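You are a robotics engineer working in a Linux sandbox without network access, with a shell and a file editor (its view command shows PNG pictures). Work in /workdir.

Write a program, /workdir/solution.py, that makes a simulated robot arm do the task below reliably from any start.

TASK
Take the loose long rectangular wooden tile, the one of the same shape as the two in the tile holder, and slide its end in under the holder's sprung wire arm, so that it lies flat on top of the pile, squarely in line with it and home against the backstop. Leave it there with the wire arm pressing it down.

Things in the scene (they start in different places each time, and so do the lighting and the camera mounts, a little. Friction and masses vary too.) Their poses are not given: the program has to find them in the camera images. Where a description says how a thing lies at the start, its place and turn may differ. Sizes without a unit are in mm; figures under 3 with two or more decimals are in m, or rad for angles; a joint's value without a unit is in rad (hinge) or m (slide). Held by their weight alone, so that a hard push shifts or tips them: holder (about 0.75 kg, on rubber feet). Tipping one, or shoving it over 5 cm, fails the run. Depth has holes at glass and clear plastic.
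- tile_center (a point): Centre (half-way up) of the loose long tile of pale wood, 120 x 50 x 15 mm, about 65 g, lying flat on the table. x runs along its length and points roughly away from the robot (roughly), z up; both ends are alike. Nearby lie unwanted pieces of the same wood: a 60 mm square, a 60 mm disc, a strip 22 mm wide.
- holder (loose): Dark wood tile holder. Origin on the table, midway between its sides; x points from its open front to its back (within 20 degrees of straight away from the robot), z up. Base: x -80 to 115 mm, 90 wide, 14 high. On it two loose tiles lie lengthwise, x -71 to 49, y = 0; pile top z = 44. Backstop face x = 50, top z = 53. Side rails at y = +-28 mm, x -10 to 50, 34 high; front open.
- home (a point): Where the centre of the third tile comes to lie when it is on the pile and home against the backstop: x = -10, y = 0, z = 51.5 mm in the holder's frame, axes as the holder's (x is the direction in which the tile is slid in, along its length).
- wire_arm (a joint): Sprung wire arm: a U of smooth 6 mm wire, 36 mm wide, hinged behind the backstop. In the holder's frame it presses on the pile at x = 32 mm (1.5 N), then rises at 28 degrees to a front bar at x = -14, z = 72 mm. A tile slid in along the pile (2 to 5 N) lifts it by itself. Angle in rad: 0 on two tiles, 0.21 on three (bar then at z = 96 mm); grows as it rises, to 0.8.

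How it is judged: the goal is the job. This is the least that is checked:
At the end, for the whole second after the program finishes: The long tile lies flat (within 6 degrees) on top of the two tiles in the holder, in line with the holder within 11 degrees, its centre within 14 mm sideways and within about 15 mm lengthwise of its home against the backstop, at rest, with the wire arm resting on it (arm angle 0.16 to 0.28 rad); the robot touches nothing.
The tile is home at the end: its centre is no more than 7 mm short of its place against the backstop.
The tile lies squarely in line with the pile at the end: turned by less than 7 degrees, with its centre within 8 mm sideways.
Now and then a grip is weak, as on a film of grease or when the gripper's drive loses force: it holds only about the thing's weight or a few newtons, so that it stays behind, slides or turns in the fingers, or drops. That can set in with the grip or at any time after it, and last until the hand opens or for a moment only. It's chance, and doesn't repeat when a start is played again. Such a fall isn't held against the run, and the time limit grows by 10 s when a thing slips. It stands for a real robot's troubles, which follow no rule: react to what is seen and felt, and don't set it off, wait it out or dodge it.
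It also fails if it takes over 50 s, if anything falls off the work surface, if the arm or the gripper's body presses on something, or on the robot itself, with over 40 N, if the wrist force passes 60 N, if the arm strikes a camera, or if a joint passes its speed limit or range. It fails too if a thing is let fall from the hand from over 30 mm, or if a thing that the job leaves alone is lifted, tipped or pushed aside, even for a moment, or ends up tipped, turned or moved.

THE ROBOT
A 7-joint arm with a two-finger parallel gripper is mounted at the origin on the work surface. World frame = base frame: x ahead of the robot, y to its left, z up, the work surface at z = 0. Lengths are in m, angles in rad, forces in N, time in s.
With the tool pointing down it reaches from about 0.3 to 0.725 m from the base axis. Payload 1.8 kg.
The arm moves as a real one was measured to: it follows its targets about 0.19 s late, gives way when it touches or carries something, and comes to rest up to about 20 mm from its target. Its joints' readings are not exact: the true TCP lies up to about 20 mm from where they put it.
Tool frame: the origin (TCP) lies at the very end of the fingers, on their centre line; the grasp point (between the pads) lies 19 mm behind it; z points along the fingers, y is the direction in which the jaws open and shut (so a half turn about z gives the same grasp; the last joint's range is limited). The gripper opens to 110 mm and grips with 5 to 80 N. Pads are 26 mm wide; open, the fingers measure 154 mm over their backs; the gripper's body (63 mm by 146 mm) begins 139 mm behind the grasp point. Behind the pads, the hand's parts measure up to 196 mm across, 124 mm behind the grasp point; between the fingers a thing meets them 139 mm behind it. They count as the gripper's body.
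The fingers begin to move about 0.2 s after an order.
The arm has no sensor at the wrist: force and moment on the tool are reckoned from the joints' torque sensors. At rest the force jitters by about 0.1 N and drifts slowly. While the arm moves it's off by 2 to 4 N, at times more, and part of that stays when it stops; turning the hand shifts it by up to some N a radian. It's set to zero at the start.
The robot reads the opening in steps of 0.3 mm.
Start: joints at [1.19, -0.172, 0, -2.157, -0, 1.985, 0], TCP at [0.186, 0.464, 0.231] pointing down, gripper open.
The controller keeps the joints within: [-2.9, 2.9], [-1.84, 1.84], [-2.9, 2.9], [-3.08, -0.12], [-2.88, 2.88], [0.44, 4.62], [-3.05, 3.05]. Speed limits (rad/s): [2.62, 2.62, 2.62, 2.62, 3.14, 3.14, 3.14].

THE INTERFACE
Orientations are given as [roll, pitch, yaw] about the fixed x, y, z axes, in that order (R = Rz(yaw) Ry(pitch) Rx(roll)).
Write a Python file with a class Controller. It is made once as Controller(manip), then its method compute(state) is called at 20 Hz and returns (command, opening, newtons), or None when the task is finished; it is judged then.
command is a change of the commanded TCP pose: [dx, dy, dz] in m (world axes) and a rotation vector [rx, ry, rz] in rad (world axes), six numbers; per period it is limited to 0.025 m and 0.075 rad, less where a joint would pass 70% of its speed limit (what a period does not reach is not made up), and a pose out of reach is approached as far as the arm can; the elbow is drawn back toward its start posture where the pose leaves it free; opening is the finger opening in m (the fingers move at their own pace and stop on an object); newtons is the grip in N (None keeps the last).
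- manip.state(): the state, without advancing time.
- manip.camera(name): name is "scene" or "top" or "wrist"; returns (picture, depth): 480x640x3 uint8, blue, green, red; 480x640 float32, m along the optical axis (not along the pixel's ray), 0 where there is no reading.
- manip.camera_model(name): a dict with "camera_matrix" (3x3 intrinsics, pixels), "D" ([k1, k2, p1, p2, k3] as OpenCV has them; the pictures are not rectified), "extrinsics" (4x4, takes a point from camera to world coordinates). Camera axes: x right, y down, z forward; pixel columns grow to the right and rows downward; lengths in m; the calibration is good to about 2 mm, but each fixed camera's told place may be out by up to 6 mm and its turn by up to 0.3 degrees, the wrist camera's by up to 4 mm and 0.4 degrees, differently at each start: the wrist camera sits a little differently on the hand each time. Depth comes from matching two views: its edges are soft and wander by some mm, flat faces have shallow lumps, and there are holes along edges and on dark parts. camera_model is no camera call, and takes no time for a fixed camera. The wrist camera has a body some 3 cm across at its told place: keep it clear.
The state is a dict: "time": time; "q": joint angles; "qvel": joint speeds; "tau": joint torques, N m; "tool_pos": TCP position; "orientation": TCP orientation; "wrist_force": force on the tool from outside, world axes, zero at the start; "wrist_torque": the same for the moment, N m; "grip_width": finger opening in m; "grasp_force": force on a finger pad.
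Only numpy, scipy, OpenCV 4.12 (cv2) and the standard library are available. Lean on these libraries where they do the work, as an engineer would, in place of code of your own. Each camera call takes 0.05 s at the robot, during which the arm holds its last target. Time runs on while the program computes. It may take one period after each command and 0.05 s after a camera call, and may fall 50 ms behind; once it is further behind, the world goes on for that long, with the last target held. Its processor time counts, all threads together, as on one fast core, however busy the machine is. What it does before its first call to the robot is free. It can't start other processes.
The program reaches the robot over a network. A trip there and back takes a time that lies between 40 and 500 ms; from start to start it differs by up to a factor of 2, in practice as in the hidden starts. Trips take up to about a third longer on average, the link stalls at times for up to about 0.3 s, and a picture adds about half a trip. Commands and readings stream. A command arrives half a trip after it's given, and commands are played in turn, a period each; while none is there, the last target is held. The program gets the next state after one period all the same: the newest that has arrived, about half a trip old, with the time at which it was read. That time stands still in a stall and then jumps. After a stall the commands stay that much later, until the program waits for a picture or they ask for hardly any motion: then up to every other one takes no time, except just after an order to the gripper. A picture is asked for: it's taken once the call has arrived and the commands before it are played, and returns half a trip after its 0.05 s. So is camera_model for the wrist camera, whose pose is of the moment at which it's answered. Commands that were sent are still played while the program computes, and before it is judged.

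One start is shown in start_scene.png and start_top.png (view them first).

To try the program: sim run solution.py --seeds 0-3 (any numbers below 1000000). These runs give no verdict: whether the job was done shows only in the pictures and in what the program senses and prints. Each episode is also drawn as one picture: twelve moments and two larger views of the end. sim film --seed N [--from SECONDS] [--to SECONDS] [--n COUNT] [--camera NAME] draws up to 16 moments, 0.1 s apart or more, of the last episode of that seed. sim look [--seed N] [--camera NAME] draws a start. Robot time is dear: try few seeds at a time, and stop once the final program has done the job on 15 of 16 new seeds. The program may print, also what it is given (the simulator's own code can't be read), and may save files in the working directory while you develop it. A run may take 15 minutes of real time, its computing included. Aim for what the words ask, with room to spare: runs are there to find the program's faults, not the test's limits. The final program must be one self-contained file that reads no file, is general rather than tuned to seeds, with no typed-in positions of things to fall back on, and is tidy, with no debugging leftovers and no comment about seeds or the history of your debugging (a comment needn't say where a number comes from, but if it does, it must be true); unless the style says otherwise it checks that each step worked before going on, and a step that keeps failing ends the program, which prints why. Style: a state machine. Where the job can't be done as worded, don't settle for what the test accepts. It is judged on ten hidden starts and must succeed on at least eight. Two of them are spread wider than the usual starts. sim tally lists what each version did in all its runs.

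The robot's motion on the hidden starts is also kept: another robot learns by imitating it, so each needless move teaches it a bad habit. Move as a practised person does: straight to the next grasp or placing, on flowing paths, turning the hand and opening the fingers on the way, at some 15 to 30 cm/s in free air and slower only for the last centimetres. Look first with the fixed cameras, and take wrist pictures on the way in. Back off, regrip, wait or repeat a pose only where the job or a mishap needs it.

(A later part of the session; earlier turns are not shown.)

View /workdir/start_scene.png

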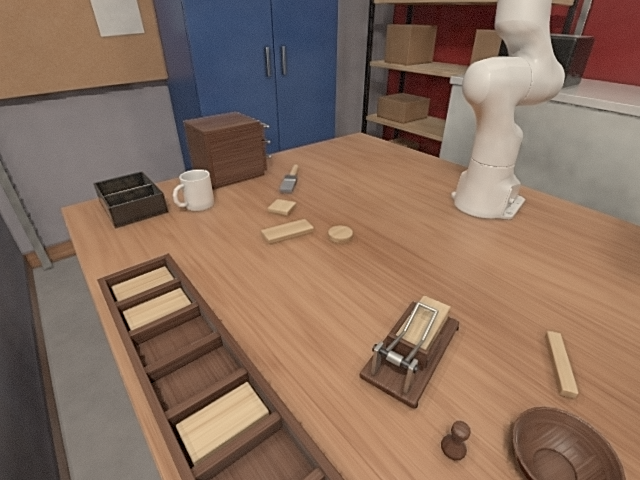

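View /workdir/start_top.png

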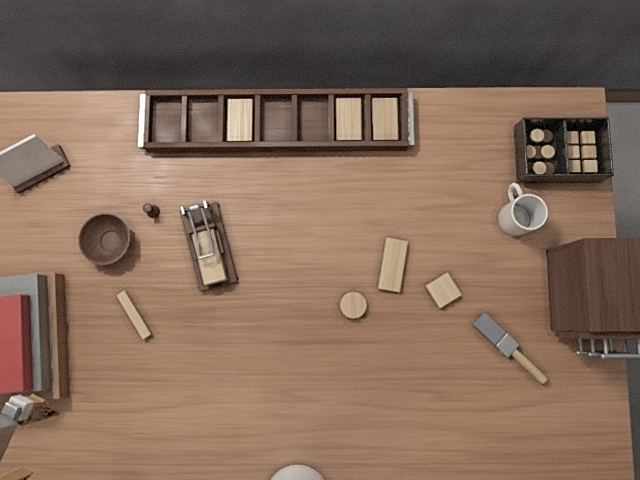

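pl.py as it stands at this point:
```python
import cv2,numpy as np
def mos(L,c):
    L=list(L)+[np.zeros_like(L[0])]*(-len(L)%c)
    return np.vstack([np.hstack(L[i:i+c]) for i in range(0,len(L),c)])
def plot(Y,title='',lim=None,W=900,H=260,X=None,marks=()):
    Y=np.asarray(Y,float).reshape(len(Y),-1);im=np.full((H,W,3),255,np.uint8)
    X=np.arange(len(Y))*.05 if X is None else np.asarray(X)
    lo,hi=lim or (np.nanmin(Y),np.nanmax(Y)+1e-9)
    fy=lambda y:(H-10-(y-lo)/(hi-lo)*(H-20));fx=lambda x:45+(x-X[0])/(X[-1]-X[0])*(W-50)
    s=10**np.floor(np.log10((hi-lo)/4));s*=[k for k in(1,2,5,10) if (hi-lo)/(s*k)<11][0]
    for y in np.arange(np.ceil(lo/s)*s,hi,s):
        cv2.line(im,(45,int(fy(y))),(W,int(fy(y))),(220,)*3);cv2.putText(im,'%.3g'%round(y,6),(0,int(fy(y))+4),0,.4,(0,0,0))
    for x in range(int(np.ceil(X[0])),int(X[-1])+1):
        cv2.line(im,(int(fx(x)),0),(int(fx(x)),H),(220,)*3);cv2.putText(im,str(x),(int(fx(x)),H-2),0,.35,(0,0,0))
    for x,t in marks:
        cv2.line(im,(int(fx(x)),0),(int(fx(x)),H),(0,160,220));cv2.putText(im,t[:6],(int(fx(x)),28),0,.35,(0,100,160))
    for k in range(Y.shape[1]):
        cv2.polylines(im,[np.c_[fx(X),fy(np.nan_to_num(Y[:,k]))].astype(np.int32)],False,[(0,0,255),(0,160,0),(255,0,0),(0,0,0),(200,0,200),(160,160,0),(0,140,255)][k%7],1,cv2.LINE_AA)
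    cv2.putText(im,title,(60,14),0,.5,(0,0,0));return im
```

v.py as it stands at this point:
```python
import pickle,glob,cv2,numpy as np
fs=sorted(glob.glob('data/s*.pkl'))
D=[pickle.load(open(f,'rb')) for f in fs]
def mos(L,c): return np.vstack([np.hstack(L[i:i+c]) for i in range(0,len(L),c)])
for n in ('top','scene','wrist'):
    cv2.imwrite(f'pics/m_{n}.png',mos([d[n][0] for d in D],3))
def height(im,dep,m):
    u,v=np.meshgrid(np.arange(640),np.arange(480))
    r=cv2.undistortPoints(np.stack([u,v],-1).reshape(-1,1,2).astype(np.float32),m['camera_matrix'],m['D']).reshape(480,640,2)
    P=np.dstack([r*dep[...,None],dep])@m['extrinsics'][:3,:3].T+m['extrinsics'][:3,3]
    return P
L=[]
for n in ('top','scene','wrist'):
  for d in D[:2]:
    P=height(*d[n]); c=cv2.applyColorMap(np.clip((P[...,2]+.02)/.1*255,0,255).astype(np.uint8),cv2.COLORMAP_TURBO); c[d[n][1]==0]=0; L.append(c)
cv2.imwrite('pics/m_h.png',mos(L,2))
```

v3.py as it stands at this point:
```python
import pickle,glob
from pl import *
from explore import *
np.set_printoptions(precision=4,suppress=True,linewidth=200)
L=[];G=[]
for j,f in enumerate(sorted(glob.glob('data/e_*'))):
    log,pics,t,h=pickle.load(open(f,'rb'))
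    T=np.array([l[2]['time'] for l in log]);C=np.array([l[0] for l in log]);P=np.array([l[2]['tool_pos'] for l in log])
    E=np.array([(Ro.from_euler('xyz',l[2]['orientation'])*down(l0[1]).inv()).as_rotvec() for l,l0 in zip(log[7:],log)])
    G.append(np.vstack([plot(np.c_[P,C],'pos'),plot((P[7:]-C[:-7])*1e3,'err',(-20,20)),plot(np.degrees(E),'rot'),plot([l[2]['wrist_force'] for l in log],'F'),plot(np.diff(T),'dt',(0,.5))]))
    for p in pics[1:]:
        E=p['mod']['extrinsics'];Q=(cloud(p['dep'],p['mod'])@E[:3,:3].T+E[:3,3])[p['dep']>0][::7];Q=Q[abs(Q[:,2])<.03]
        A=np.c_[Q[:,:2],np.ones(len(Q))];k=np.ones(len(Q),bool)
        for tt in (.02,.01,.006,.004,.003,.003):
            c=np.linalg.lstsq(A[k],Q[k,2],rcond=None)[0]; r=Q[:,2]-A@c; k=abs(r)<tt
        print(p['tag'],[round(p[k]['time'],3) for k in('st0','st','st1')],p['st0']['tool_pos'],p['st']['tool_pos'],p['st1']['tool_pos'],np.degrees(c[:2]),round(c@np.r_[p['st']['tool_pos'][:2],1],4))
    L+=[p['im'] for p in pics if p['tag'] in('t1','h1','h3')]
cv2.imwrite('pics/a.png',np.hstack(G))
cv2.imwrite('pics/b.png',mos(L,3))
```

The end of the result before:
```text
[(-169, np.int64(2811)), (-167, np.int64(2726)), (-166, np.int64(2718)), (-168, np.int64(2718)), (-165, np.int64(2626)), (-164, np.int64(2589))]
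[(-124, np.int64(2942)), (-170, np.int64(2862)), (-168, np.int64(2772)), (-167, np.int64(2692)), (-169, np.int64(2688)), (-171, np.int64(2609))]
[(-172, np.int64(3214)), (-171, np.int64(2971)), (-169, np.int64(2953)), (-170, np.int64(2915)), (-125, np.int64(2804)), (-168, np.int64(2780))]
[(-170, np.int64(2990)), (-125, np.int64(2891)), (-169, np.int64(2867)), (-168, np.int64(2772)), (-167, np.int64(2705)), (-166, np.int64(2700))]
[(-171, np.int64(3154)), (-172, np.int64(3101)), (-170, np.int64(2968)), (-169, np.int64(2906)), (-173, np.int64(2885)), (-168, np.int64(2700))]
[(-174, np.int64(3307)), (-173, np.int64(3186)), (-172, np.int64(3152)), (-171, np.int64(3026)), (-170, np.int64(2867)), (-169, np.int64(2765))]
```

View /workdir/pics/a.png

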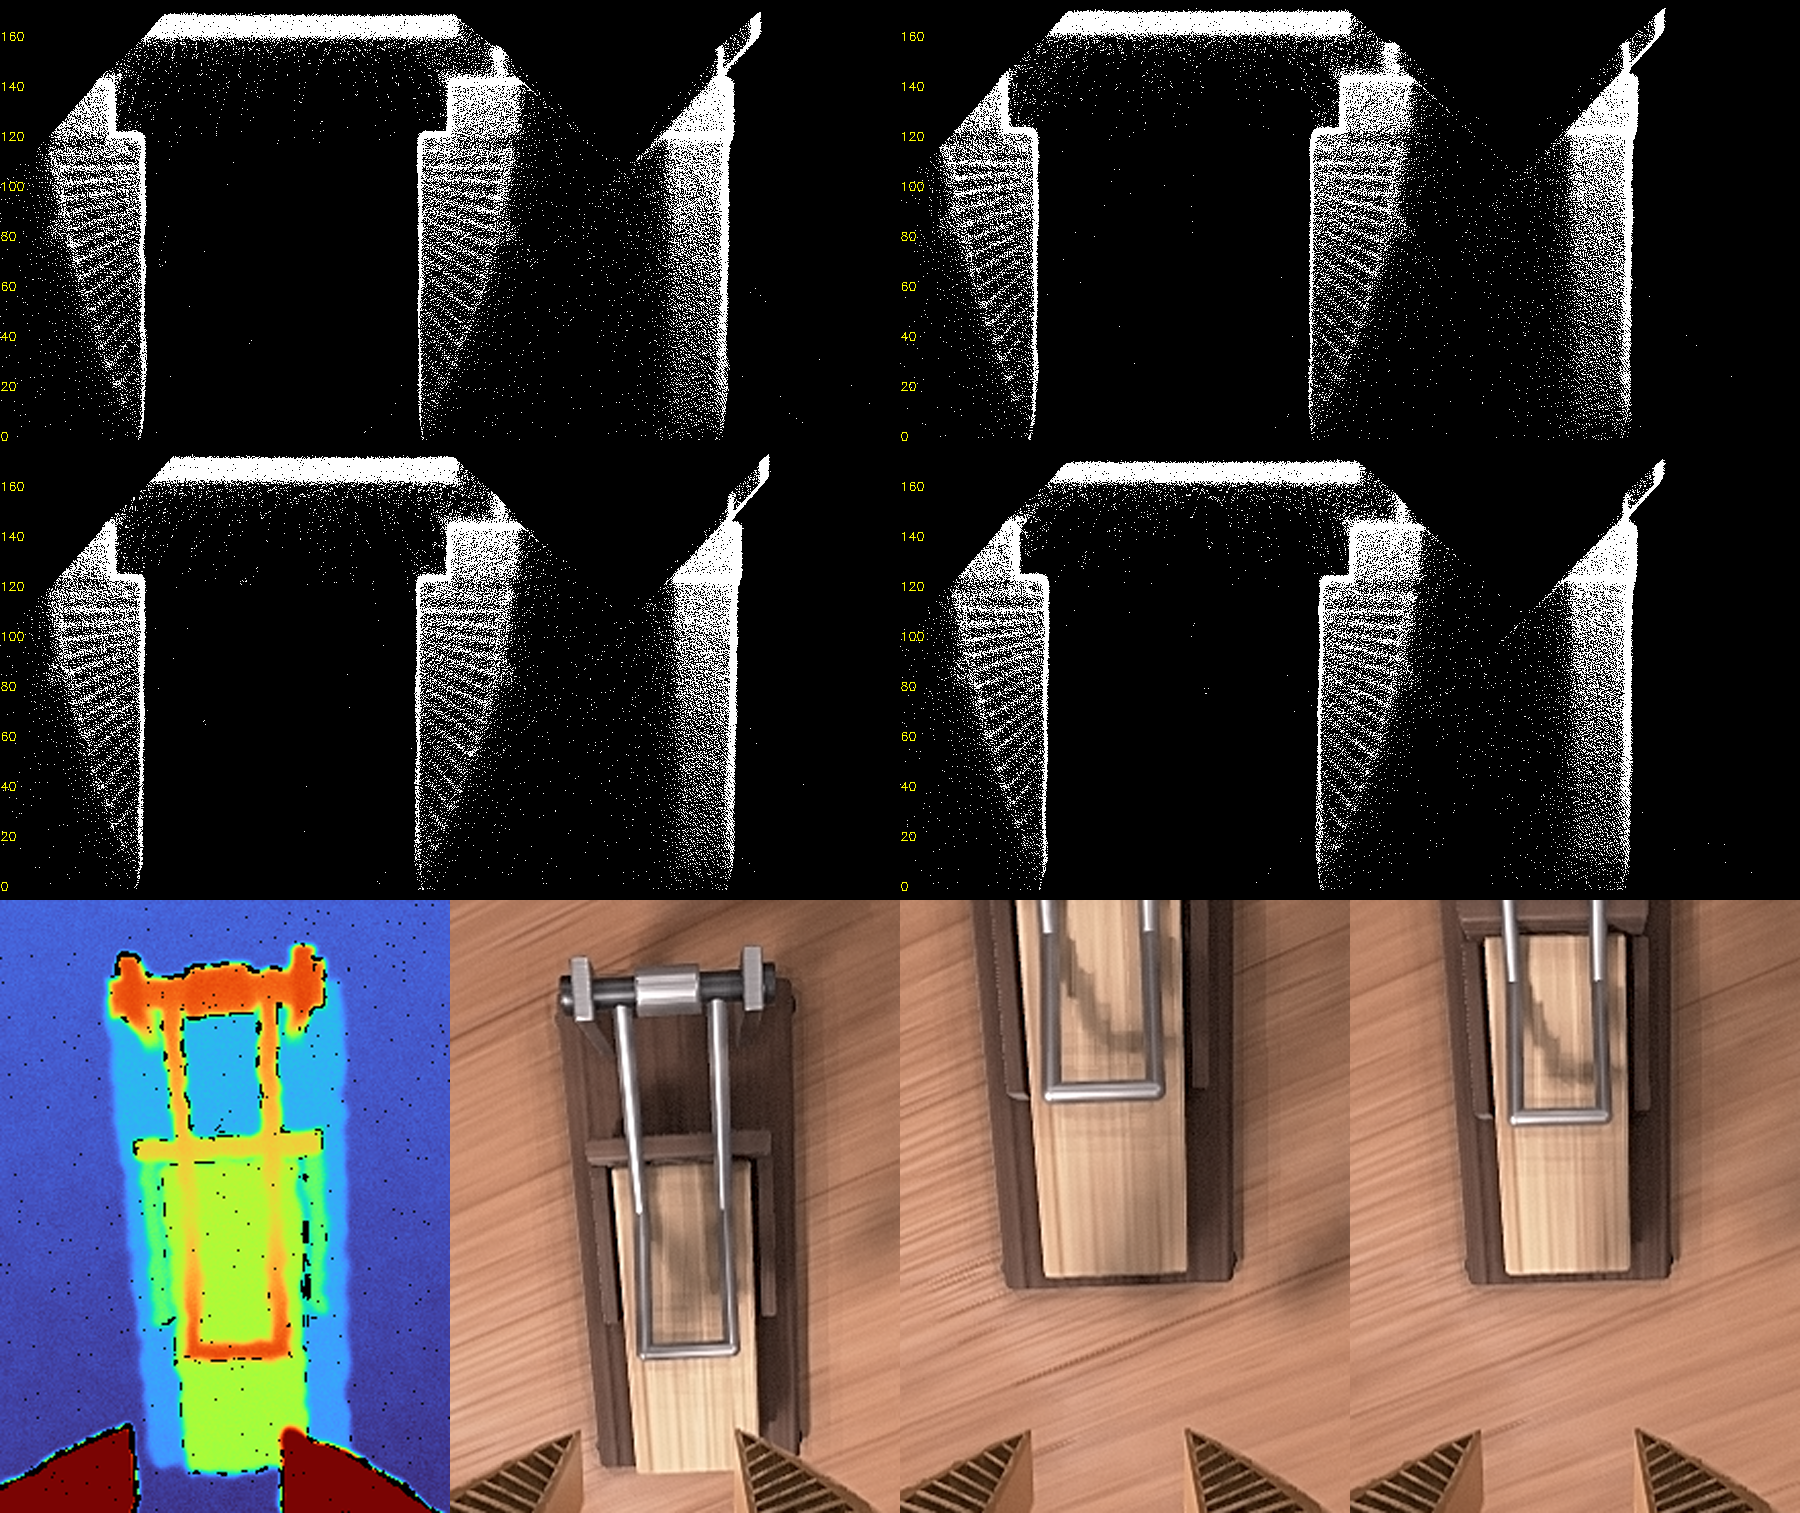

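```bash
cd /workdir; cat > solution.py <<'E'
"""Slide the loose long tile in under the tile holder's wire arm.

The top camera finds the tile and the holder roughly. A wrist picture on the way in to each
then places it in the frame of the arm's own readings, so that their error drops out.

States: survey -> approach -> grasp -> carry -> slide -> release -> inspect.
After a slip:   search (tile lost), set_down (tile shifted in the fingers), or a new grasp.

Poses are 4x4 matrices; units are m, rad, N and s. A tile's frame lies in the middle of its
top face, x along its length and z up.
"""
from collections import Counter, deque

import cv2
import numpy as np
from scipy.spatial import cKDTree
from scipy.spatial.transform import Rotation

PERIOD = 0.05

# The things. A face is a level rectangle: (centre x, height, length, width).
TILE_LENGTH, TILE_WIDTH, TILE_HEIGHT = 0.120, 0.050, 0.015
PILE_TOP = 0.044
BACKSTOP_X = 0.050
TILE_FACE = (0.0, 0.0, TILE_LENGTH, TILE_WIDTH)
BASE_FACE = (0.0175, 0.014, 0.195, 0.090)
PILE_FACE = (-0.011, PILE_TOP, TILE_LENGTH, TILE_WIDTH)
RAISED_BAR = np.array([-0.010, 0.0, 0.097])     # the wire's front bar on three tiles

# The hand.
PAD_HALF_WIDTH = 0.013
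FINGER_LENGTH = 0.1235
REACH = (0.27, 0.76)

# The plan.
OPENING, NARROW_OPENING, SHUT = 0.074, 0.062, 0.030
GRIP_FORCE, LIGHT_FORCE = 30.0, 5.0
GRIP_BACK = 0.018       # pads this far behind the tile's middle stay clear of the wire
TIP_CLEARANCE = 0.0035  # fingertips above the tile's underside
LOOK_HEIGHT = 0.085     # TCP height for the picture of the tile
CARRY_HEIGHT = 0.105
LOOK_X = -0.100         # the tile's leading end, holder frame: for the picture of the holder,
ENTRY_X = -0.042        # ... and where it comes down on to the pile
FAST, MEDIUM, SLOW = 0.27, 0.15, 0.05
TURN_RATE = 0.9
BLOCKED_FORCE = 15.0
MAX_TRIES = 5


# ---------------------------------------------------------------- geometry

def pose(x=0.0, y=0.0, z=0.0, yaw=0.0, pitch=0.0, roll=0.0):
    matrix = np.eye(4)
    matrix[:3, :3] = Rotation.from_euler("xyz", [roll, pitch, yaw]).as_matrix()
    matrix[:3, 3] = x, y, z
    return matrix


POINTING_DOWN = pose(roll=np.pi)
inverse = np.linalg.inv


def yaw_of(frame):
    return np.arctan2(frame[1, 0], frame[0, 0])


def tilt_of(frame):
    return np.arccos(np.clip(frame[2, 2], -1.0, 1.0))


def at_height(frame, z):
    """The level frame with the same place and heading, at height z."""
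    return pose(frame[0, 3], frame[1, 3], z, yaw_of(frame))


def difference(to, start):
    """Shift and rotation vector, in world axes, that take one pose to another."""
    turn = Rotation.from_matrix(to[:3, :3] @ start[:3, :3].T)
    return np.r_[to[:3, 3] - start[:3, 3], turn.as_rotvec()]


def displaced(frame, change):
    result = frame.copy()
    result[:3, :3] = Rotation.from_rotvec(change[3:]).as_matrix() @ frame[:3, :3]
    result[:3, 3] += change[:3]
    return result


def local(points, frame):
    return (points - frame[:3, 3]) @ frame[:3, :3]


def onto_plane(frame, plane):
    """The frame dropped on to the xy plane of another, keeping its heading."""
    return plane @ at_height(inverse(plane) @ frame, 0.0)


def fit_plane(points, tolerance, viewpoint):
    """Frame of the plane that holds most points (RANSAC), z toward the viewpoint."""
    rng = np.random.default_rng(0)
    points = points[rng.choice(len(points), min(len(points), 2500), replace=False)]
    a, b, c = points[rng.integers(len(points), size=(3, 100))]
    normals = np.cross(b - a, c - a)
    sizes = np.linalg.norm(normals, axis=1)
    gaps = np.abs(points @ normals.T - np.sum(a * normals, axis=1))
    inliers = max((gaps < tolerance * sizes).T, key=np.count_nonzero)
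    for _ in range(3):
        centre = points[inliers].mean(axis=0)
        normal = np.linalg.eigh(np.cov(points[inliers].T))[1][:, 0]
        inliers = np.abs((points - centre) @ normal) < tolerance
    normal = normal * np.sign(normal @ (viewpoint - centre))
    plane = pose(*centre)
    plane[:3, :3] = Rotation.align_vectors([normal], [[0.0, 0.0, 1.0]])[0].as_matrix()
    return plane


# ---------------------------------------------------------------- seeing

class Camera:
    """A depth camera, rectified to a pinhole."""

    def __init__(self, manip, name):
        self.manip, self.name = manip, name
        model = manip.camera_model(name)
        self.matrix = np.asarray(model["camera_matrix"], float)
        self.told_pose = np.asarray(model["extrinsics"], float)
        self.maps = cv2.initUndistortRectifyMap(
            self.matrix, np.asarray(model["D"], float), None, self.matrix, (640, 480), cv2.CV_32FC1)
        pixels = np.dstack([*np.meshgrid(np.arange(640), np.arange(480)), np.ones((480, 640))])
        self.rays = (pixels @ inverse(self.matrix).T).astype(np.float32)

    def cloud(self):
        """Take a picture: a point for each pixel in camera axes, NaN in the holes."""
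        depth = cv2.medianBlur(self.manip.camera(self.name)[1], 3)
        depth = cv2.remap(depth, *self.maps, cv2.INTER_NEAREST)
        depth[depth <= 0] = np.nan
        return self.rays * depth[..., None]


def mount_error(cloud, mount, opening):
    """How far the fingers appear from where they are, in tool axes."""
    x, y, z = local(cloud[::2, ::2].reshape(-1, 3), inverse(mount)).T
    outward = np.abs(y) - opening / 2
    near_tip = (z > -0.070) & (z < -0.020)
    inner = near_tip & (np.abs(x) < 0.007) & (np.abs(outward) < 0.007)
    front = near_tip & (np.abs(x - PAD_HALF_WIDTH) < 0.006) & (outward > 0.004) & (outward < 0.012)
    root = (np.abs(z + FINGER_LENGTH) < 0.007) & (np.abs(x) < 0.007) & (np.abs(outward - 0.005) < 0.004)
    left, right = inner & (y < 0), inner & (y > 0)
    if min(part.sum() for part in (left, right, front, root)) < 15:
        return np.zeros(3)
    return np.array([np.median(x[front]) - PAD_HALF_WIDTH,
                     (np.median(y[left]) + np.median(y[right])) / 2,
                     np.median(z[root]) + FINGER_LENGTH])


class View:
    """One depth picture, placed in the world, and the things that can be found in it."""

    def __init__(self, cloud, matrix, camera_pose):
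        self.matrix, self.camera_pose = matrix, camera_pose
        self.grid = cv2.transform(cloud, camera_pose[:3])
        radius = cv2.magnitude(self.grid[..., 0], self.grid[..., 1])
        self.in_reach = radius < REACH[1] + 0.06
        self.points = self.grid[::2, ::2][self.in_reach[::2, ::2]]
        self.table = self.plane_of(self.points[np.abs(self.points[:, 2]) < 0.04], 0.003)
        self.heights = local(self.points, self.table)[:, 2]

    def plane_of(self, points, tolerance=0.0015):
        return fit_plane(points, tolerance, self.camera_pose[:3, 3])

    def evidence(self, frame, height, tolerance):
        """Per pixel: 1 on the frame's plane at this height, -1 below it, 0 hidden or unseen."""
        normal = frame[:3, 2]
        above = cv2.transform(self.grid, np.r_[normal, -normal @ frame[:3, 3] - height][None])
        return ((np.abs(above) < tolerance) & self.in_reach).astype(np.float32) - (above < -tolerance)

    def face_scores(self, evidence, frame, face, cell, steps, margin):
        """Area that speaks for a face with a drop all round it, for each shift of the frame."""
        x, height, length, width = face
        rim = round(margin / cell)
        size = np.round(np.array([length, width]) / cell).astype(int)
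        extent = size + 2 * (rim + steps)
        corner = -cell * (extent - 1) / 2
        to_camera = inverse(self.camera_pose) @ frame @ pose(x + corner[0], corner[1], height)
        homography = self.matrix @ to_camera[:3, [0, 1, 3]] @ np.diag([cell, cell, 1.0])
        sums = cv2.integral(cv2.warpPerspective(
            evidence, homography, tuple(extent.tolist()), flags=cv2.INTER_LINEAR | cv2.WARP_INVERSE_MAP),
            sdepth=cv2.CV_32F)

        def box(start, nx, ny):
            part = sums[start:, start:]
            n = 2 * steps + 1
            return part[ny:ny + n, nx:nx + n] - part[ny:ny + n, :n] - part[:n, nx:nx + n] + part[:n, :n]

        return (2 * box(rim, *size) - box(0, *(size + 2 * rim))) * cell ** 2

    def match(self, guess, faces, shift, turn, tolerance):
        """Fit faces by shifting and turning a guess in its plane: (pose, score up to 1)."""
        evidence = [self.evidence(guess, face[1], tolerance) for face in faces]

        def scores(frame, cell, steps, yaws, margin):
            area = sum((face[2] + 2 * margin) * (face[3] + 2 * margin) for face in faces)
            return np.array([sum(self.face_scores(seen, frame @ pose(yaw=yaw), face, cell, steps, margin)
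                                 for seen, face in zip(evidence, faces)) for yaw in yaws]) / area

        cell, steps = 0.005, int(np.ceil(shift / 0.005))
        yaws = np.linspace(-turn, turn, 2 * int(np.ceil(turn / 0.1)) + 1)
        coarse = scores(guess, cell, steps, yaws, 0.010)
        k, j, i = np.unravel_index(coarse.argmax(), coarse.shape)
        guess = guess @ pose(yaw=yaws[k]) @ pose((i - steps) * cell, (j - steps) * cell)

        cell, steps, yaws = 0.001, 7, np.linspace(-0.09, 0.09, 13)
        fine = scores(guess, cell, steps, yaws, 0.006)
        weights = np.exp((fine - fine.max()) / 0.004)
        k, j, i = (np.average(index, weights=weights) for index in np.indices(fine.shape))
        yaw = np.interp(k, np.arange(len(yaws)), yaws)
        return guess @ pose(yaw=yaw) @ pose((i - steps) * cell, (j - steps) * cell), fine.max()

    def find_holder(self, guess, shift, turn, least_score):
        holder, score = self.match(onto_plane(guess, self.table), [BASE_FACE, PILE_FACE], shift, turn, 0.007)
        return holder if score > least_score else None

    def find_flat_tile(self, guess, shift):
        """The long tile lying on the table."""
        level = onto_plane(guess, self.table) @ pose(z=TILE_HEIGHT)
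        tile, score = self.match(level, [TILE_FACE], shift, np.pi / 2, 0.007)
        return tile if score > 0.66 else None

    def find_leaning_tile(self, guess, shift, holder):
        """The long tile resting on something else: try the largest raised planes in turn."""
        pile = holder @ pose(PILE_FACE[0], 0.0, PILE_TOP)
        near = np.linalg.norm(self.points[:, :2] - guess[:2, 3], axis=1) < shift + TILE_LENGTH / 2
        points = self.points[near & (self.heights > 0.018) & (self.heights < 0.10)]
        for _ in range(5):
            if len(points) < 150:
                break
            plane = self.plane_of(points)
            points = points[np.abs(local(points, plane)[:, 2]) > 0.003]
            if tilt_of(plane) < 0.8:
                tile, score = self.match(plane, [TILE_FACE], shift, np.pi / 2, 0.004)
                on_pile = inverse(pile) @ tile
                is_pile = abs(on_pile[2, 3]) < 0.008 and np.hypot(*on_pile[:2, 3]) < 0.03
                if score > 0.55 and not is_pile:
                    return tile
        return None

    def find_tile_on_pile(self, holder):
        level = holder @ pose(-0.030, 0.0, PILE_TOP + TILE_HEIGHT)
        tile, score = self.match(level, [TILE_FACE], 0.045, 0.3, 0.003)
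        return tile if score > 0.45 else None

    def find_held_tile(self, tool):
        x, y, z = local(self.points, tool).T
        held = (np.abs(y) < 0.018) & (np.hypot(x, z) < 0.08) & (z > -0.05) & (self.heights > 0.02)
        if held.sum() < 100:
            return None
        plane = self.plane_of(self.points[held])
        normal = plane[:3, 2] @ (tool @ POINTING_DOWN)[:3, :3]
        guess = onto_plane(tool @ POINTING_DOWN @ pose(pitch=np.arctan2(normal[0], normal[2])), plane)
        tile, score = self.match(guess, [TILE_FACE], 0.07, 0.1, 0.007)
        return tile if score > 0.45 else None

    def count_in_box(self, frame, half_size):
        return np.count_nonzero(np.all(np.abs(local(self.points, frame)) < half_size, axis=1))


# ---------------------------------------------------------------- moving

class Arm:
    """Makes the TCP's reading follow a reference pose.

    The arm acts as a spring with friction in its joints. The command leads the reference by
    the stretch that friction and sag take up, plus a slow integral of the remaining error.
    """

    LINKS = ((0, 0.333, 0), (0, 0, -1), (0, 0.316, 1), (0.0825, 0, 1),      # a, d, quarter twists
             (-0.0825, 0.384, -1), (0, 0, 1), (0.088, 0, 1))
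    FLANGE, TCP = 0.107, 0.3483
    JOINT_STIFFNESS = np.diag([40.0, 30.0, 50.0, 25.0, 35.0, 25.0, 10.0])
    FLANGE_STIFFNESS = np.diag([455.0] * 3 + [16.4] * 3)
    FRICTION = np.array([1.0, 0.85, 0.75, 0.63, 0.75, 0.72, 0.33])
    SAG = np.array([0.0, 1.34, 0.0, -1.06, 0.0, -0.11, 0.0])
    ELBOW_RETURN = 0.038        # per period
    LAG = 0.235
    GAIN = 1.3
    TRIM_LIMIT = np.array([0.020] * 3 + [0.05] * 3)

    def __init__(self, state, trip):
        self.state = state
        self.reference = self.commanded = self.tool
        self.velocity = np.zeros(6)
        self.direction = np.zeros(7)
        self.lead = np.zeros(6)
        self.trim = np.zeros(6)
        self.history = deque(maxlen=round((trip + self.LAG) / PERIOD))
        self.seen_at = state["time"]
        self.caught_up(state)

    @property
    def tool(self):
        roll, pitch, yaw = self.state["orientation"]
        return pose(*self.state["tool_pos"], yaw, pitch, roll)

    @property
    def speed(self):
        return np.linalg.norm(self.jacobians(self.state["q"])[0][:3] @ self.state["qvel"])

    def caught_up(self, state):
        """After a pause, in which all commands were played."""
        self.state = state
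        self.history.extend([(self.reference, np.zeros(6))] * self.history.maxlen)

    def jacobians(self, q):
        """At the TCP and at the flange."""
        frame, frames = np.eye(4), []
        for (a, d, twist), angle in zip(self.LINKS, q):
            frame = frame @ pose(a, roll=twist * np.pi / 2) @ pose(z=d, yaw=angle)
            frames.append(frame)
        axes, origins = np.array(frames)[:, :3, 2], np.array(frames)[:, :3, 3]
        return [np.vstack([np.cross(axes, origins[-1] + length * axes[-1] - origins).T, axes.T])
                for length in (self.TCP, self.FLANGE)]

    def update_lead(self):
        q = np.asarray(self.state["q"])
        q = q + np.linalg.pinv(self.jacobians(q)[0]) @ difference(self.reference, self.tool)
        tcp, flange = self.jacobians(q)
        solve = np.linalg.pinv(tcp)
        joint_step = solve @ self.velocity * PERIOD - (np.eye(7) - solve @ tcp)[2] * q[2] * self.ELBOW_RETURN
        self.direction = np.clip(self.direction + joint_step / 0.002, -1.0, 1.0)
        stiffness = self.JOINT_STIFFNESS + flange.T @ self.FLANGE_STIFFNESS @ flange
        lead = tcp @ np.linalg.solve(stiffness, self.FRICTION * self.direction - self.SAG)
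        self.lead += 0.5 * (lead - self.lead)

    def update_trim(self):
        if self.state["time"] <= self.seen_at:
            return
        self.seen_at = self.state["time"]
        due, velocity = self.history[0]
        error = difference(due, self.tool)
        velocity, speed = velocity[:3], np.linalg.norm(velocity[:3])
        # Error along the path, and any error at speed, is mostly uncertainty of the delay.
        error[:3] -= velocity * (error[:3] @ velocity) / (speed ** 2 + 0.04 ** 2)
        trust = 1.0 / (1.0 + (speed / 0.12) ** 2)
        self.trim += PERIOD * self.GAIN * (trust * error - (1.0 - trust) * self.trim)
        self.trim = np.clip(self.trim, -self.TRIM_LIMIT, self.TRIM_LIMIT)

    def step(self, reference):
        """The command for one period."""
        self.velocity = difference(reference, self.reference) / PERIOD
        self.reference = reference
        self.update_lead()
        self.update_trim()
        self.history.append((reference, self.velocity))
        target = displaced(reference, self.lead + self.trim)
        command = difference(target, self.commanded)
        self.commanded = target
        return command


def flowing_path(start, legs):
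    """Poses, a period apart, along legs of (goal, speed); each leg starts as the last one slows."""
    parts, begin, previous = [], 0, start
    for index, (goal, speed) in enumerate(legs):
        change = difference(goal, previous)
        duration = max(np.linalg.norm(change[:3]) / speed, np.linalg.norm(change[3:]) / TURN_RATE, 0.15)
        ramp = np.hanning(13 if speed > MEDIUM else 10)[1:-1]
        rate = np.convolve(np.ones(round(duration / PERIOD)), ramp)
        parts.append((begin, np.outer(rate / rate.sum(), change)))
        begin += round(duration / PERIOD)
        previous = goal
    steps = np.zeros((max(first + len(part) for first, part in parts), 6))
    for first, part in parts:
        steps[first:first + len(part)] += part
    for change in steps[:-1]:
        start = displaced(start, change)
        yield start
    yield legs[-1][0]


# ---------------------------------------------------------------- the task

class Failure(Exception):
    """The job cannot go on."""


class Controller:
    """Each state yields reference poses and returns the next state."""

    def __init__(self, manip):
        self.manip = manip
        asked = manip.state()["time"]
        self.wrist = Camera(manip, "wrist")
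        state = manip.state()
        self.arm = Arm(state, trip=np.clip(state["time"] - asked, 0.04, 0.5))
        self.mount = inverse(self.arm.tool) @ self.wrist.told_pose
        self.mount_checked = False
        self.fixed = [Camera(manip, name) for name in ("top", "scene")]
        self.opening, self.force = state["grip_width"], GRIP_FORCE
        self.tile = self.holder = self.table = None     # as last seen
        self.held = None                                # the tile in the tool frame
        self.view = self.obstacles = None
        self.on_pile = False
        self.machine = self.run()

    def compute(self, state):
        self.arm.state = state
        reference = next(self.machine, None)
        if reference is None:
            return None
        return self.arm.step(reference), self.opening, self.force

    def run(self):
        state, tries = self.survey, Counter()
        try:
            while state is not None:
                tries[state.__name__] += 1
                if tries[state.__name__] > MAX_TRIES:
                    raise Failure(f"step '{state.__name__}' was tried {MAX_TRIES} times")
                state = yield from state()
        except Failure as reason:
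            print(f"Giving up: {reason}.")

    def report(self, text):
        print(f"{self.arm.state['time']:5.1f} s  {text}")

    # ---- senses

    def fixed_view(self, camera):
        view = View(camera.cloud(), camera.matrix, camera.told_pose)
        self.arm.caught_up(self.manip.state())
        return view

    def look(self):
        """Take a wrist picture once the arm has all but stopped."""
        yield from self.wait(lambda: self.arm.speed < 0.025, 0.6)
        cloud = self.wrist.cloud()
        self.arm.caught_up(self.manip.state())
        if not self.mount_checked:
            self.mount[:3, 3] -= mount_error(cloud, self.mount, self.arm.state["grip_width"])
            self.mount_checked = True
        self.view = View(cloud, self.wrist.matrix, self.arm.tool @ self.mount)
        self.table = self.view.table

    def holding(self):
        return abs(self.arm.state["grip_width"] - TILE_WIDTH) < 0.006

    def lost(self):
        return not self.holding()

    def force_guard(self):
        """A test for the tool being pressed much harder than it is now."""
        rest = np.array(self.arm.state["wrist_force"])
        return lambda: np.linalg.norm(self.arm.state["wrist_force"] - rest) > BLOCKED_FORCE

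    def error(self, frame):
        """From the TCP to its reference, in the axes of a frame."""
        return (self.arm.reference[:3, 3] - self.arm.state["tool_pos"]) @ frame[:3, :3]

    def accept_tile(self, tile):
        """Both ends are alike: lead with the one that needs the least turning."""
        self.tile = tile if tile[:3, 0] @ self.holder[:3, 0] >= 0 else tile @ pose(yaw=np.pi)

    # ---- motions

    def move(self, *legs, stop=lambda: False):
        """Follow the legs; brake and return False if told to stop."""
        for reference in flowing_path(self.arm.reference, legs):
            if stop():
                velocity = self.arm.velocity
                for share in (0.75, 0.5, 0.25, 0.0):
                    yield displaced(self.arm.reference, velocity * share * PERIOD)
                return False
            yield reference
        return True

    def wait(self, done, limit):
        for _ in range(round(limit / PERIOD)):
            if done():
                return True
            yield self.arm.reference
        return done()

    def open_hand(self):
        self.opening = OPENING
        opened = yield from self.wait(lambda: self.arm.state["grip_width"] > TILE_WIDTH + 0.004, 2.0)
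        if not opened:
            raise Failure("the hand does not open")

    def legs_to(self, goal):
        """Legs to a pose in free air, rising first if the hand is low."""
        here = self.arm.reference
        if here[2, 3] > LOOK_HEIGHT - 0.01 or np.linalg.norm(difference(goal, here)[:2]) < 0.03:
            return [(goal, FAST)]
        return [(displaced(here, np.r_[0.0, 0.0, CARRY_HEIGHT - here[2, 3], np.zeros(3)]), FAST), (goal, FAST)]

    def tool_for(self, end_x, clearance):
        """Tool pose that holds the tile in line with the pile, its leading end at end_x."""
        tile = self.holder @ pose(end_x - TILE_LENGTH / 2, 0.0, PILE_TOP + TILE_HEIGHT + clearance)
        return tile @ inverse(self.held)

    def choose_grip(self):
        """Grip pose and opening, the usual ones unless something is in the fingers' way."""
        def obstruction(option):
            grip, opening = option
            return sum(self.view.count_in_box(grip @ pose(0.0, side * (opening / 2 + 0.004), -0.014),
                                              [PAD_HALF_WIDTH + 0.003, 0.006, 0.012])
                       for side in (-1, 1)) // 10

        return min(((self.tile @ pose(-back, 0.0, TIP_CLEARANCE - TILE_HEIGHT) @ POINTING_DOWN, opening)
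                    for back in (GRIP_BACK, GRIP_BACK + 0.02) for opening in (OPENING, NARROW_OPENING)),
                   key=obstruction)

    def free_place(self):
        """The nearest place on the table with room for the tile and the fingers."""
        here = self.arm.reference
        offsets = np.mgrid[-0.4:0.4:0.02, -0.4:0.4:0.02].reshape(2, -1).T
        places = here[:2, 3] + offsets[np.argsort(np.linalg.norm(offsets, axis=1))]
        radius = np.linalg.norm(places, axis=1)
        free = (radius > REACH[0] + 0.07) & (radius < REACH[1] - 0.10) & (places[:, 0] > 0.2)
        for along in (-0.03, 0.02, 0.07):
            free &= self.obstacles.query(places + along * here[:2, 0])[0] > 0.065
        if not free.any():
            raise Failure("no room to set the tile down")
        return onto_plane(pose(*places[free][0], yaw=yaw_of(here)), self.table)

    # ---- states

    def survey(self):
        """Find the holder and the tile with a fixed camera."""
        middle = pose(np.mean(REACH))
        for camera in self.fixed:
            view = self.fixed_view(camera)
            self.holder = view.find_holder(middle, 0.6, 0.7, least_score=0.3)
            tile = view.find_flat_tile(middle, 0.6)
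            if self.holder is not None and tile is not None:
                self.accept_tile(tile)
                on_tile = np.all(np.abs(local(view.points, tile)[:, :2]) < [0.07, 0.035], axis=1)
                self.obstacles = cKDTree(view.points[(view.heights > 0.010) & ~on_tile, :2])
                return self.approach
        self.report("tile or holder not seen")
        yield self.arm.reference
        return self.survey

    def approach(self):
        """Go above the tile and look at it."""
        self.opening = OPENING
        above = self.tile @ pose(-GRIP_BACK)
        height = LOOK_HEIGHT + max(0.0, local(self.tile[:3, 3], self.table)[2] - TILE_HEIGHT) \
            if self.table is not None else LOOK_HEIGHT
        goal = at_height(above, height) @ POINTING_DOWN
        if np.linalg.norm(difference(goal, self.arm.reference)[:2]) > 0.15:
            legs = self.legs_to(at_height(above, height + 0.03) @ POINTING_DOWN) + [(goal, MEDIUM)]
        else:
            legs = self.legs_to(goal)
        yield from self.move(*legs)
        yield from self.look()
        tile = self.view.find_flat_tile(self.tile, 0.05)
        if tile is None:
            tile = self.view.find_leaning_tile(self.tile, 0.05, self.holder)
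        if tile is None:
            self.report("the tile is not where it was expected")
            return self.search
        self.accept_tile(tile)
        self.on_pile = False
        return self.grasp

    def grasp(self):
        """Come down around the tile and close the fingers on it."""
        grip, self.opening = self.choose_grip()
        self.force = GRIP_FORCE
        legs = [(grip @ pose(z=-0.016), MEDIUM), (grip, SLOW)]
        offset = difference(self.arm.reference, grip)
        if np.linalg.norm((offset[:3] @ grip[:3, :3])[:2]) > 0.02 or np.linalg.norm(offset[3:]) > 0.15:
            legs.insert(0, (grip @ pose(z=-0.055), MEDIUM))
        if not (yield from self.move(*legs, stop=self.force_guard())):
            self.report("the fingers met something on the way down")
            return self.approach
        yield from self.wait(lambda: np.all(np.abs(self.error(grip)) < [0.005, 0.003, 0.0025]), 1.0)
        self.opening = SHUT
        yield from self.wait(lambda: self.arm.state["grasp_force"] > GRIP_FORCE / 2, 1.2)
        if not self.holding():
            self.report("the fingers did not close on the tile")
            yield from self.open_hand()
            return self.approach
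        x, _, z = local(self.tile[:3, 3], self.arm.tool)
        self.held = pose(x, 0.0, z) @ POINTING_DOWN
        return self.slide if self.on_pile else self.carry

    def carry(self):
        """Bring the tile in front of the holder and look at both together."""
        goal = at_height(self.holder @ pose(LOOK_X - TILE_LENGTH / 2 - self.held[0, 3]), CARRY_HEIGHT - 0.01)
        if (yield from self.move(*self.legs_to(goal @ POINTING_DOWN), stop=self.lost)):
            yield from self.look()
        if self.lost():
            return self.drop
        tile = self.view.find_held_tile(self.arm.tool)
        if tile is None:        # seen edge on: it hangs from the fingers
            self.held = POINTING_DOWN @ pose(pitch=np.pi / 2) @ pose(GRIP_BACK, 0.0, TILE_HEIGHT / 2)
        else:
            self.held = inverse(self.arm.tool) @ tile
        hand = inverse(self.held) @ POINTING_DOWN
        tips = hand[2, 3] + TILE_HEIGHT
        if tilt_of(hand) > 0.07 or not -0.05 < hand[0, 3] < -0.008 or not -0.002 < tips < 0.010:
            self.report("the tile has shifted in the fingers")
            return self.set_down
        holder = self.view.find_holder(self.holder, 0.035, 0.15, least_score=0.15)
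        if holder is None:
            self.report("the holder is not where it was expected")
            holder = self.fixed_view(self.fixed[1]).find_holder(self.holder, 0.1, 0.5, least_score=0.2)
            self.holder = self.holder if holder is None else holder
            return self.carry
        self.holder = holder
        return self.slide

    def slide(self):
        """Glide down on to the pile, in under the wire and up to the backstop."""
        legs = [(self.tool_for(BACKSTOP_X - 0.010, 0.001), SLOW), (self.tool_for(BACKSTOP_X + 0.002, 0.001), SLOW / 2)]
        if not self.on_pile:
            legs.insert(0, (self.tool_for(ENTRY_X, 0.003), 2 * SLOW))
        elif local(legs[0][0][:3, 3], self.arm.reference)[0] < 0.005:
            del legs[0]
        blocked = self.force_guard()
        if (yield from self.move(*legs, stop=lambda: self.lost() or blocked())):
            yield from self.wait(lambda: self.error(self.holder)[0] < 0.002 or blocked(), 1.5)
        if self.lost():
            return self.drop
        x, _, z = local((self.arm.tool @ self.held)[:3, 3], self.holder)
        if blocked() and (x < -0.05 or z > PILE_TOP + TILE_HEIGHT + 0.006):
            self.report("the way in is blocked")
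            yield from self.move((self.tool_for(LOOK_X, 0.025), MEDIUM))
            self.on_pile = False
            return self.carry
        return self.release

    def release(self):
        """Let go and lift the hand clear."""
        yield from self.open_hand()
        self.tile = self.arm.tool @ self.held
        clear = self.arm.reference @ pose(z=-0.025)
        yield from self.move((clear, MEDIUM), (self.holder @ pose(-0.070, 0.0, 0.125) @ POINTING_DOWN, MEDIUM))
        return self.inspect

    def inspect(self):
        """Check that the tile lies home, square and under the wire."""
        yield from self.look()
        holder, score = self.view.match(onto_plane(self.holder, self.table), [BASE_FACE], 0.03, 0.15, 0.007)
        if score < 0.15:
            self.report("the holder is not seen")
            return self.inspect
        self.holder = holder
        tile = self.view.find_tile_on_pile(holder)
        if tile is None:
            self.report("the tile is not on the pile")
            return self.search
        self.accept_tile(tile)
        lie = inverse(holder) @ self.tile
        short, aside, turned = BACKSTOP_X - TILE_LENGTH / 2 - lie[0, 3], lie[1, 3], yaw_of(lie)
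        wire_up = self.view.count_in_box(holder @ pose(*RAISED_BAR), [0.015, 0.015, 0.008]) > 10
        self.report(f"tile {short * 1000:.1f} mm short, {aside * 1000:.1f} mm aside, "
                    f"turned {np.degrees(turned):.1f} deg, wire {'on it' if wire_up else 'not on it'}")
        if short < 0.0035 and abs(aside) < 0.005 and abs(turned) < 0.07 and wire_up:
            self.report("done")
            return None
        self.on_pile = True
        return self.grasp

    def drop(self):
        """The tile has left the fingers."""
        self.report("the tile has slipped out of the fingers")
        self.tile = self.lost_at @ self.held
        yield from self.open_hand()
        return self.search

    def search(self):
        """Look for the tile from above the place where it was last known."""
        self.opening = OPENING
        above = pose(*self.tile[:2, 3], 0.15, yaw_of(self.arm.reference)) @ pose(-0.04) @ POINTING_DOWN
        yield from self.move(*self.legs_to(above))
        yield from self.look()
        tile = self.view.find_flat_tile(self.tile, 0.2)
        if tile is None:
            tile = self.view.find_leaning_tile(self.tile, 0.12, self.holder)
        for camera in self.fixed:
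            if tile is None:
                tile = self.fixed_view(camera).find_flat_tile(self.tile, 0.5)
        if tile is None:
            self.report("the tile is not seen")
            return self.search
        self.accept_tile(tile)
        return self.approach

    def set_down(self):
        """Lay a shifted tile flat on the table, pivoting it on its lowest edge, and let go."""
        place = self.free_place()
        hand = inverse(self.held) @ POINTING_DOWN
        droop = -np.arctan2(hand[0, 2], hand[0, 0])
        edge = pose(np.copysign(TILE_LENGTH / 2, droop), 0.0, -TILE_HEIGHT)
        self.tile = place @ pose(-hand[0, 3], 0.0, TILE_HEIGHT)

        def tool_at(pitch, lift=0.0):
            x, _, z = local((self.tile @ edge @ pose(pitch=pitch) @ inverse(edge) @ hand)[:3, 3], place)
            return place @ pose(x, 0.0, max(z, TIP_CLEARANCE) + lift) @ POINTING_DOWN

        over = max(0.02, self.arm.reference[2, 3] - tool_at(droop)[2, 3])
        if not (yield from self.move((tool_at(droop, over), FAST), (tool_at(droop, 0.01), MEDIUM), stop=self.lost)):
            return self.drop
        self.force = LIGHT_FORCE
        arc = np.linspace(droop, 0.0, 2 + int(abs(droop) / 0.4))
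        yield from self.move(*[(tool_at(pitch), 1.5 * SLOW) for pitch in arc], stop=self.force_guard())
        yield from self.wait(lambda: self.arm.speed < 0.015, 0.6)
        yield from self.open_hand()
        return self.approach
E
python3 - <<'E'
s=open('/workdir/solution.py').read()
s=s.replace('''        self.arm.state = state
        reference = next''','''        self.arm.state = state
        if self.holding():
            self.last_held_at = self.arm.tool
        reference = next''').replace("self.lost_at @","self.last_held_at @").replace("        self.view = self.obstacles = None\n","        self.last_held_at = None                        # the tool's pose when it last held it\n        self.view = self.obstacles = None\n").replace("for index, (goal, speed) in enumerate(legs)","for goal, speed in legs")
open('/workdir/solution.py','w').write(s)
E
cat > off.py <<'E'
import pickle,glob,time
from pl import *
from solution import *
np.set_printoptions(precision=4,suppress=True,linewidth=200)
class M:
    def __init__(s,im,dep,mod): s.a=(im,dep);s.mod=mod
    def camera(s,n): return s.a
    def camera_model(s,n): return s.mod
def f(T): return None if T is None else np.r_[T[:3,3],np.degrees(yaw_of(T))]
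def draw(im,v,cam,T,face,col=(0,255,0)):
    x,h,L,W=face;P=np.array([[x+a*L/2,b*W/2,h,1] for a,b in((-1,-1),(1,-1),(1,1),(-1,1))])
    P=(inverse(v.camera_pose)@T@P.T)[:3];P=cam@P;P=((P[:2]/P[2]).T+.5)*im.shape[1]/640-.5
    cv2.polylines(im,[np.round(P*16).astype(np.int32)],True,col,1,cv2.LINE_AA,4)
if __name__=='__main__':
  for fn in sorted(glob.glob('data/s*.pkl')):
    d=pickle.load(open(fn,'rb'))
    for n in('top','scene'):
        c=Camera(M(*d[n]),n);t=time.process_time();v=View(c.cloud(),c.matrix,c.told_pose);mid=pose(.515)
        H,s=v.match(onto_plane(mid,v.table),[BASE_FACE,PILE_FACE],.6,.7,.007)
        T,s2=v.match(onto_plane(mid,v.table)@pose(z=.015),[TILE_FACE],.6,np.pi/2,.007)
        print(n,f(H),round(s,2),f(T),round(s2,2),round(time.process_time()-t,2))
    c=Camera(M(*d['wrist']),'');st=d['state'];tool=pose(*st['tool_pos'],*st['orientation'][::-1])
    print('  mount',mount_error(c.cloud(),inverse(tool)@c.told_pose,st['grip_width'])*1e3)
  L=[]
  for fn in sorted(glob.glob('data/e_*')):
    log,pics,t,h=pickle.load(open(fn,'rb'))
    for p in pics[1:]:
        c=Camera(M(p['im'],p['dep'],p['mod']),'');st=p['st1'];tool=pose(*st['tool_pos'],*st['orientation'][::-1])
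        me=mount_error(c.cloud(),inverse(tool)@c.told_pose,st['grip_width'])*1e3
        t0=time.process_time();v=View(c.cloud(),c.matrix,c.told_pose)
        im=cv2.resize(cv2.remap(p['im'],*c.maps,cv2.INTER_LINEAR),None,fx=2,fy=2,interpolation=cv2.INTER_CUBIC)
        if p['tag'][0]=='t':
            T,s=v.match(onto_plane(pose(*t[:2],0,t[2]),v.table)@pose(z=.015),[TILE_FACE],.05,np.pi/2,.007);draw(im,v,c.matrix,T,TILE_FACE)
        else:
            T,s=v.match(onto_plane(pose(*h[:2],0,h[2]),v.table),[BASE_FACE,PILE_FACE],.035,.15,.007)
            draw(im,v,c.matrix,T,BASE_FACE);draw(im,v,c.matrix,T,PILE_FACE)
        print(p['tag'],me,f(T),round(s,2),round(time.process_time()-t0,2))
        if p['tag'] in('t1','h1','h2','h3'):L.append(im[:600,420:870])
  cv2.imwrite('pics/a.png',mos(L,4))
E
python3 off.py
```

View /workdir/pics/a.png

```text
top [  0.5382   0.0107   0.0067 -14.7911] 0.37 [ 0.5405 -0.3503  0.0216  8.8717] 0.84 0.32
scene [  0.5347   0.0196  -0.0056 -16.4017] 0.47 [ 0.3718 -0.4772  0.0068 34.7347] 0.74 0.29
  mount [-3.5447  0.5825  1.457 ]
top [ 0.5407  0.313  -0.0114 18.1986] 0.39 [ 0.3841 -0.2398  0.0014 -0.1101] 0.82 0.31
scene [ 0.5491  0.3036 -0.0063 17.8256] 0.46 [ 0.3664 -0.504   0.006  20.5624] 0.7 0.28
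  mount [-1.9751 -2.7422 -0.0623]
top [0.5623 0.0858 0.0001 3.9794] 0.4 [ 0.552  -0.2288  0.016  44.1842] 0.84 0.29
scene [ 0.5651  0.0946 -0.0015  3.2846] 0.44 [ 0.5579 -0.2159  0.0143 40.1654] 0.78 0.27
  mount [-0.4972 -0.1812 -1.411 ]
top [  0.5298   0.0632   0.0012 -18.6695] 0.38 [  0.5871  -0.1495   0.016  -24.685 ] 0.81 0.37
scene [  0.5254   0.0657   0.0044 -19.3696] 0.47 [ 0.3379 -0.4928  0.0181 25.2754] 0.74 0.33
  mount [-2.2476  0.925  -1.1986]
top [  0.6231   0.1061  -0.0054 -17.4419] 0.37 [  0.4472  -0.3801   0.0097 -31.2993] 0.83 0.36
scene [  0.6259   0.1154   0.002  -16.7405] 0.47 [  0.4601  -0.3748   0.0171 -29.0261] 0.72 0.33
  mount [0.2365 0.0417 3.2479]
top [ 0.6445  0.1389 -0.     -8.8721] 0.41 [ 0.5843 -0.1681  0.0148 27.2318] 0.84 0.35
scene [ 0.6498  0.1432  0.002  -8.1243] 0.46 [ 0.596  -0.1597  0.0178 28.5339] 0.82 0.34
  mount [2.7602 0.962  1.5621]
w0 [-2.0557 -2.718  -0.0632] [ 0.5598  0.3179  0.0115 18.9715] 0.26 0.15
t0 [-1.8382 -2.7458 -0.093 ] [ 0.3947 -0.2551  0.0189  2.4237] 0.94 0.12
t1 [-1.8873 -2.7181 -0.0765] [ 0.3938 -0.2542  0.0194  2.9708] 0.94 0.13
t2 [-2.0322 -2.6187 -0.0778] [ 0.3939 -0.2524  0.0199  2.6146] 0.92 0.13
h1 [-1.9977 -2.7494 -0.0826] [ 0.56    0.3054  0.0077 19.2252] 0.4 0.13
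h2 [-2.0018 -2.7467 -0.1119] [ 0.5587  0.3061  0.0075 19.1301] 0.38 0.14
h3 [-1.9487 -2.8167 -0.0952] [ 0.5628  0.3033  0.0065 19.0936] 0.47 0.13
w0 [-2.3377  0.8535 -1.2887] [  0.5388   0.0774   0.0088 -23.408 ] 0.15 0.13
t0 [-2.3499  1.1978 -1.2616] [  0.5899  -0.162    0.023  -26.7222] 0.94 0.14
t1 [-2.4394  1.4363 -1.2328] [  0.5879  -0.1627   0.0227 -26.7453] 0.95 0.12
t2 [-2.5527  1.2232 -1.2348] [  0.5868  -0.1615   0.0224 -26.5619] 0.93 0.12
h1 [-2.3689  1.0507 -1.3306] [  0.5379   0.0587   0.0093 -17.9837] 0.41 0.14
h2 [-2.2749  1.0905 -1.3195] [  0.5365   0.0598   0.0091 -17.9515] 0.38 0.13
h3 [-2.4065  0.9946 -1.3315] [  0.5391   0.054    0.0078 -18.0589] 0.47 0.14
```

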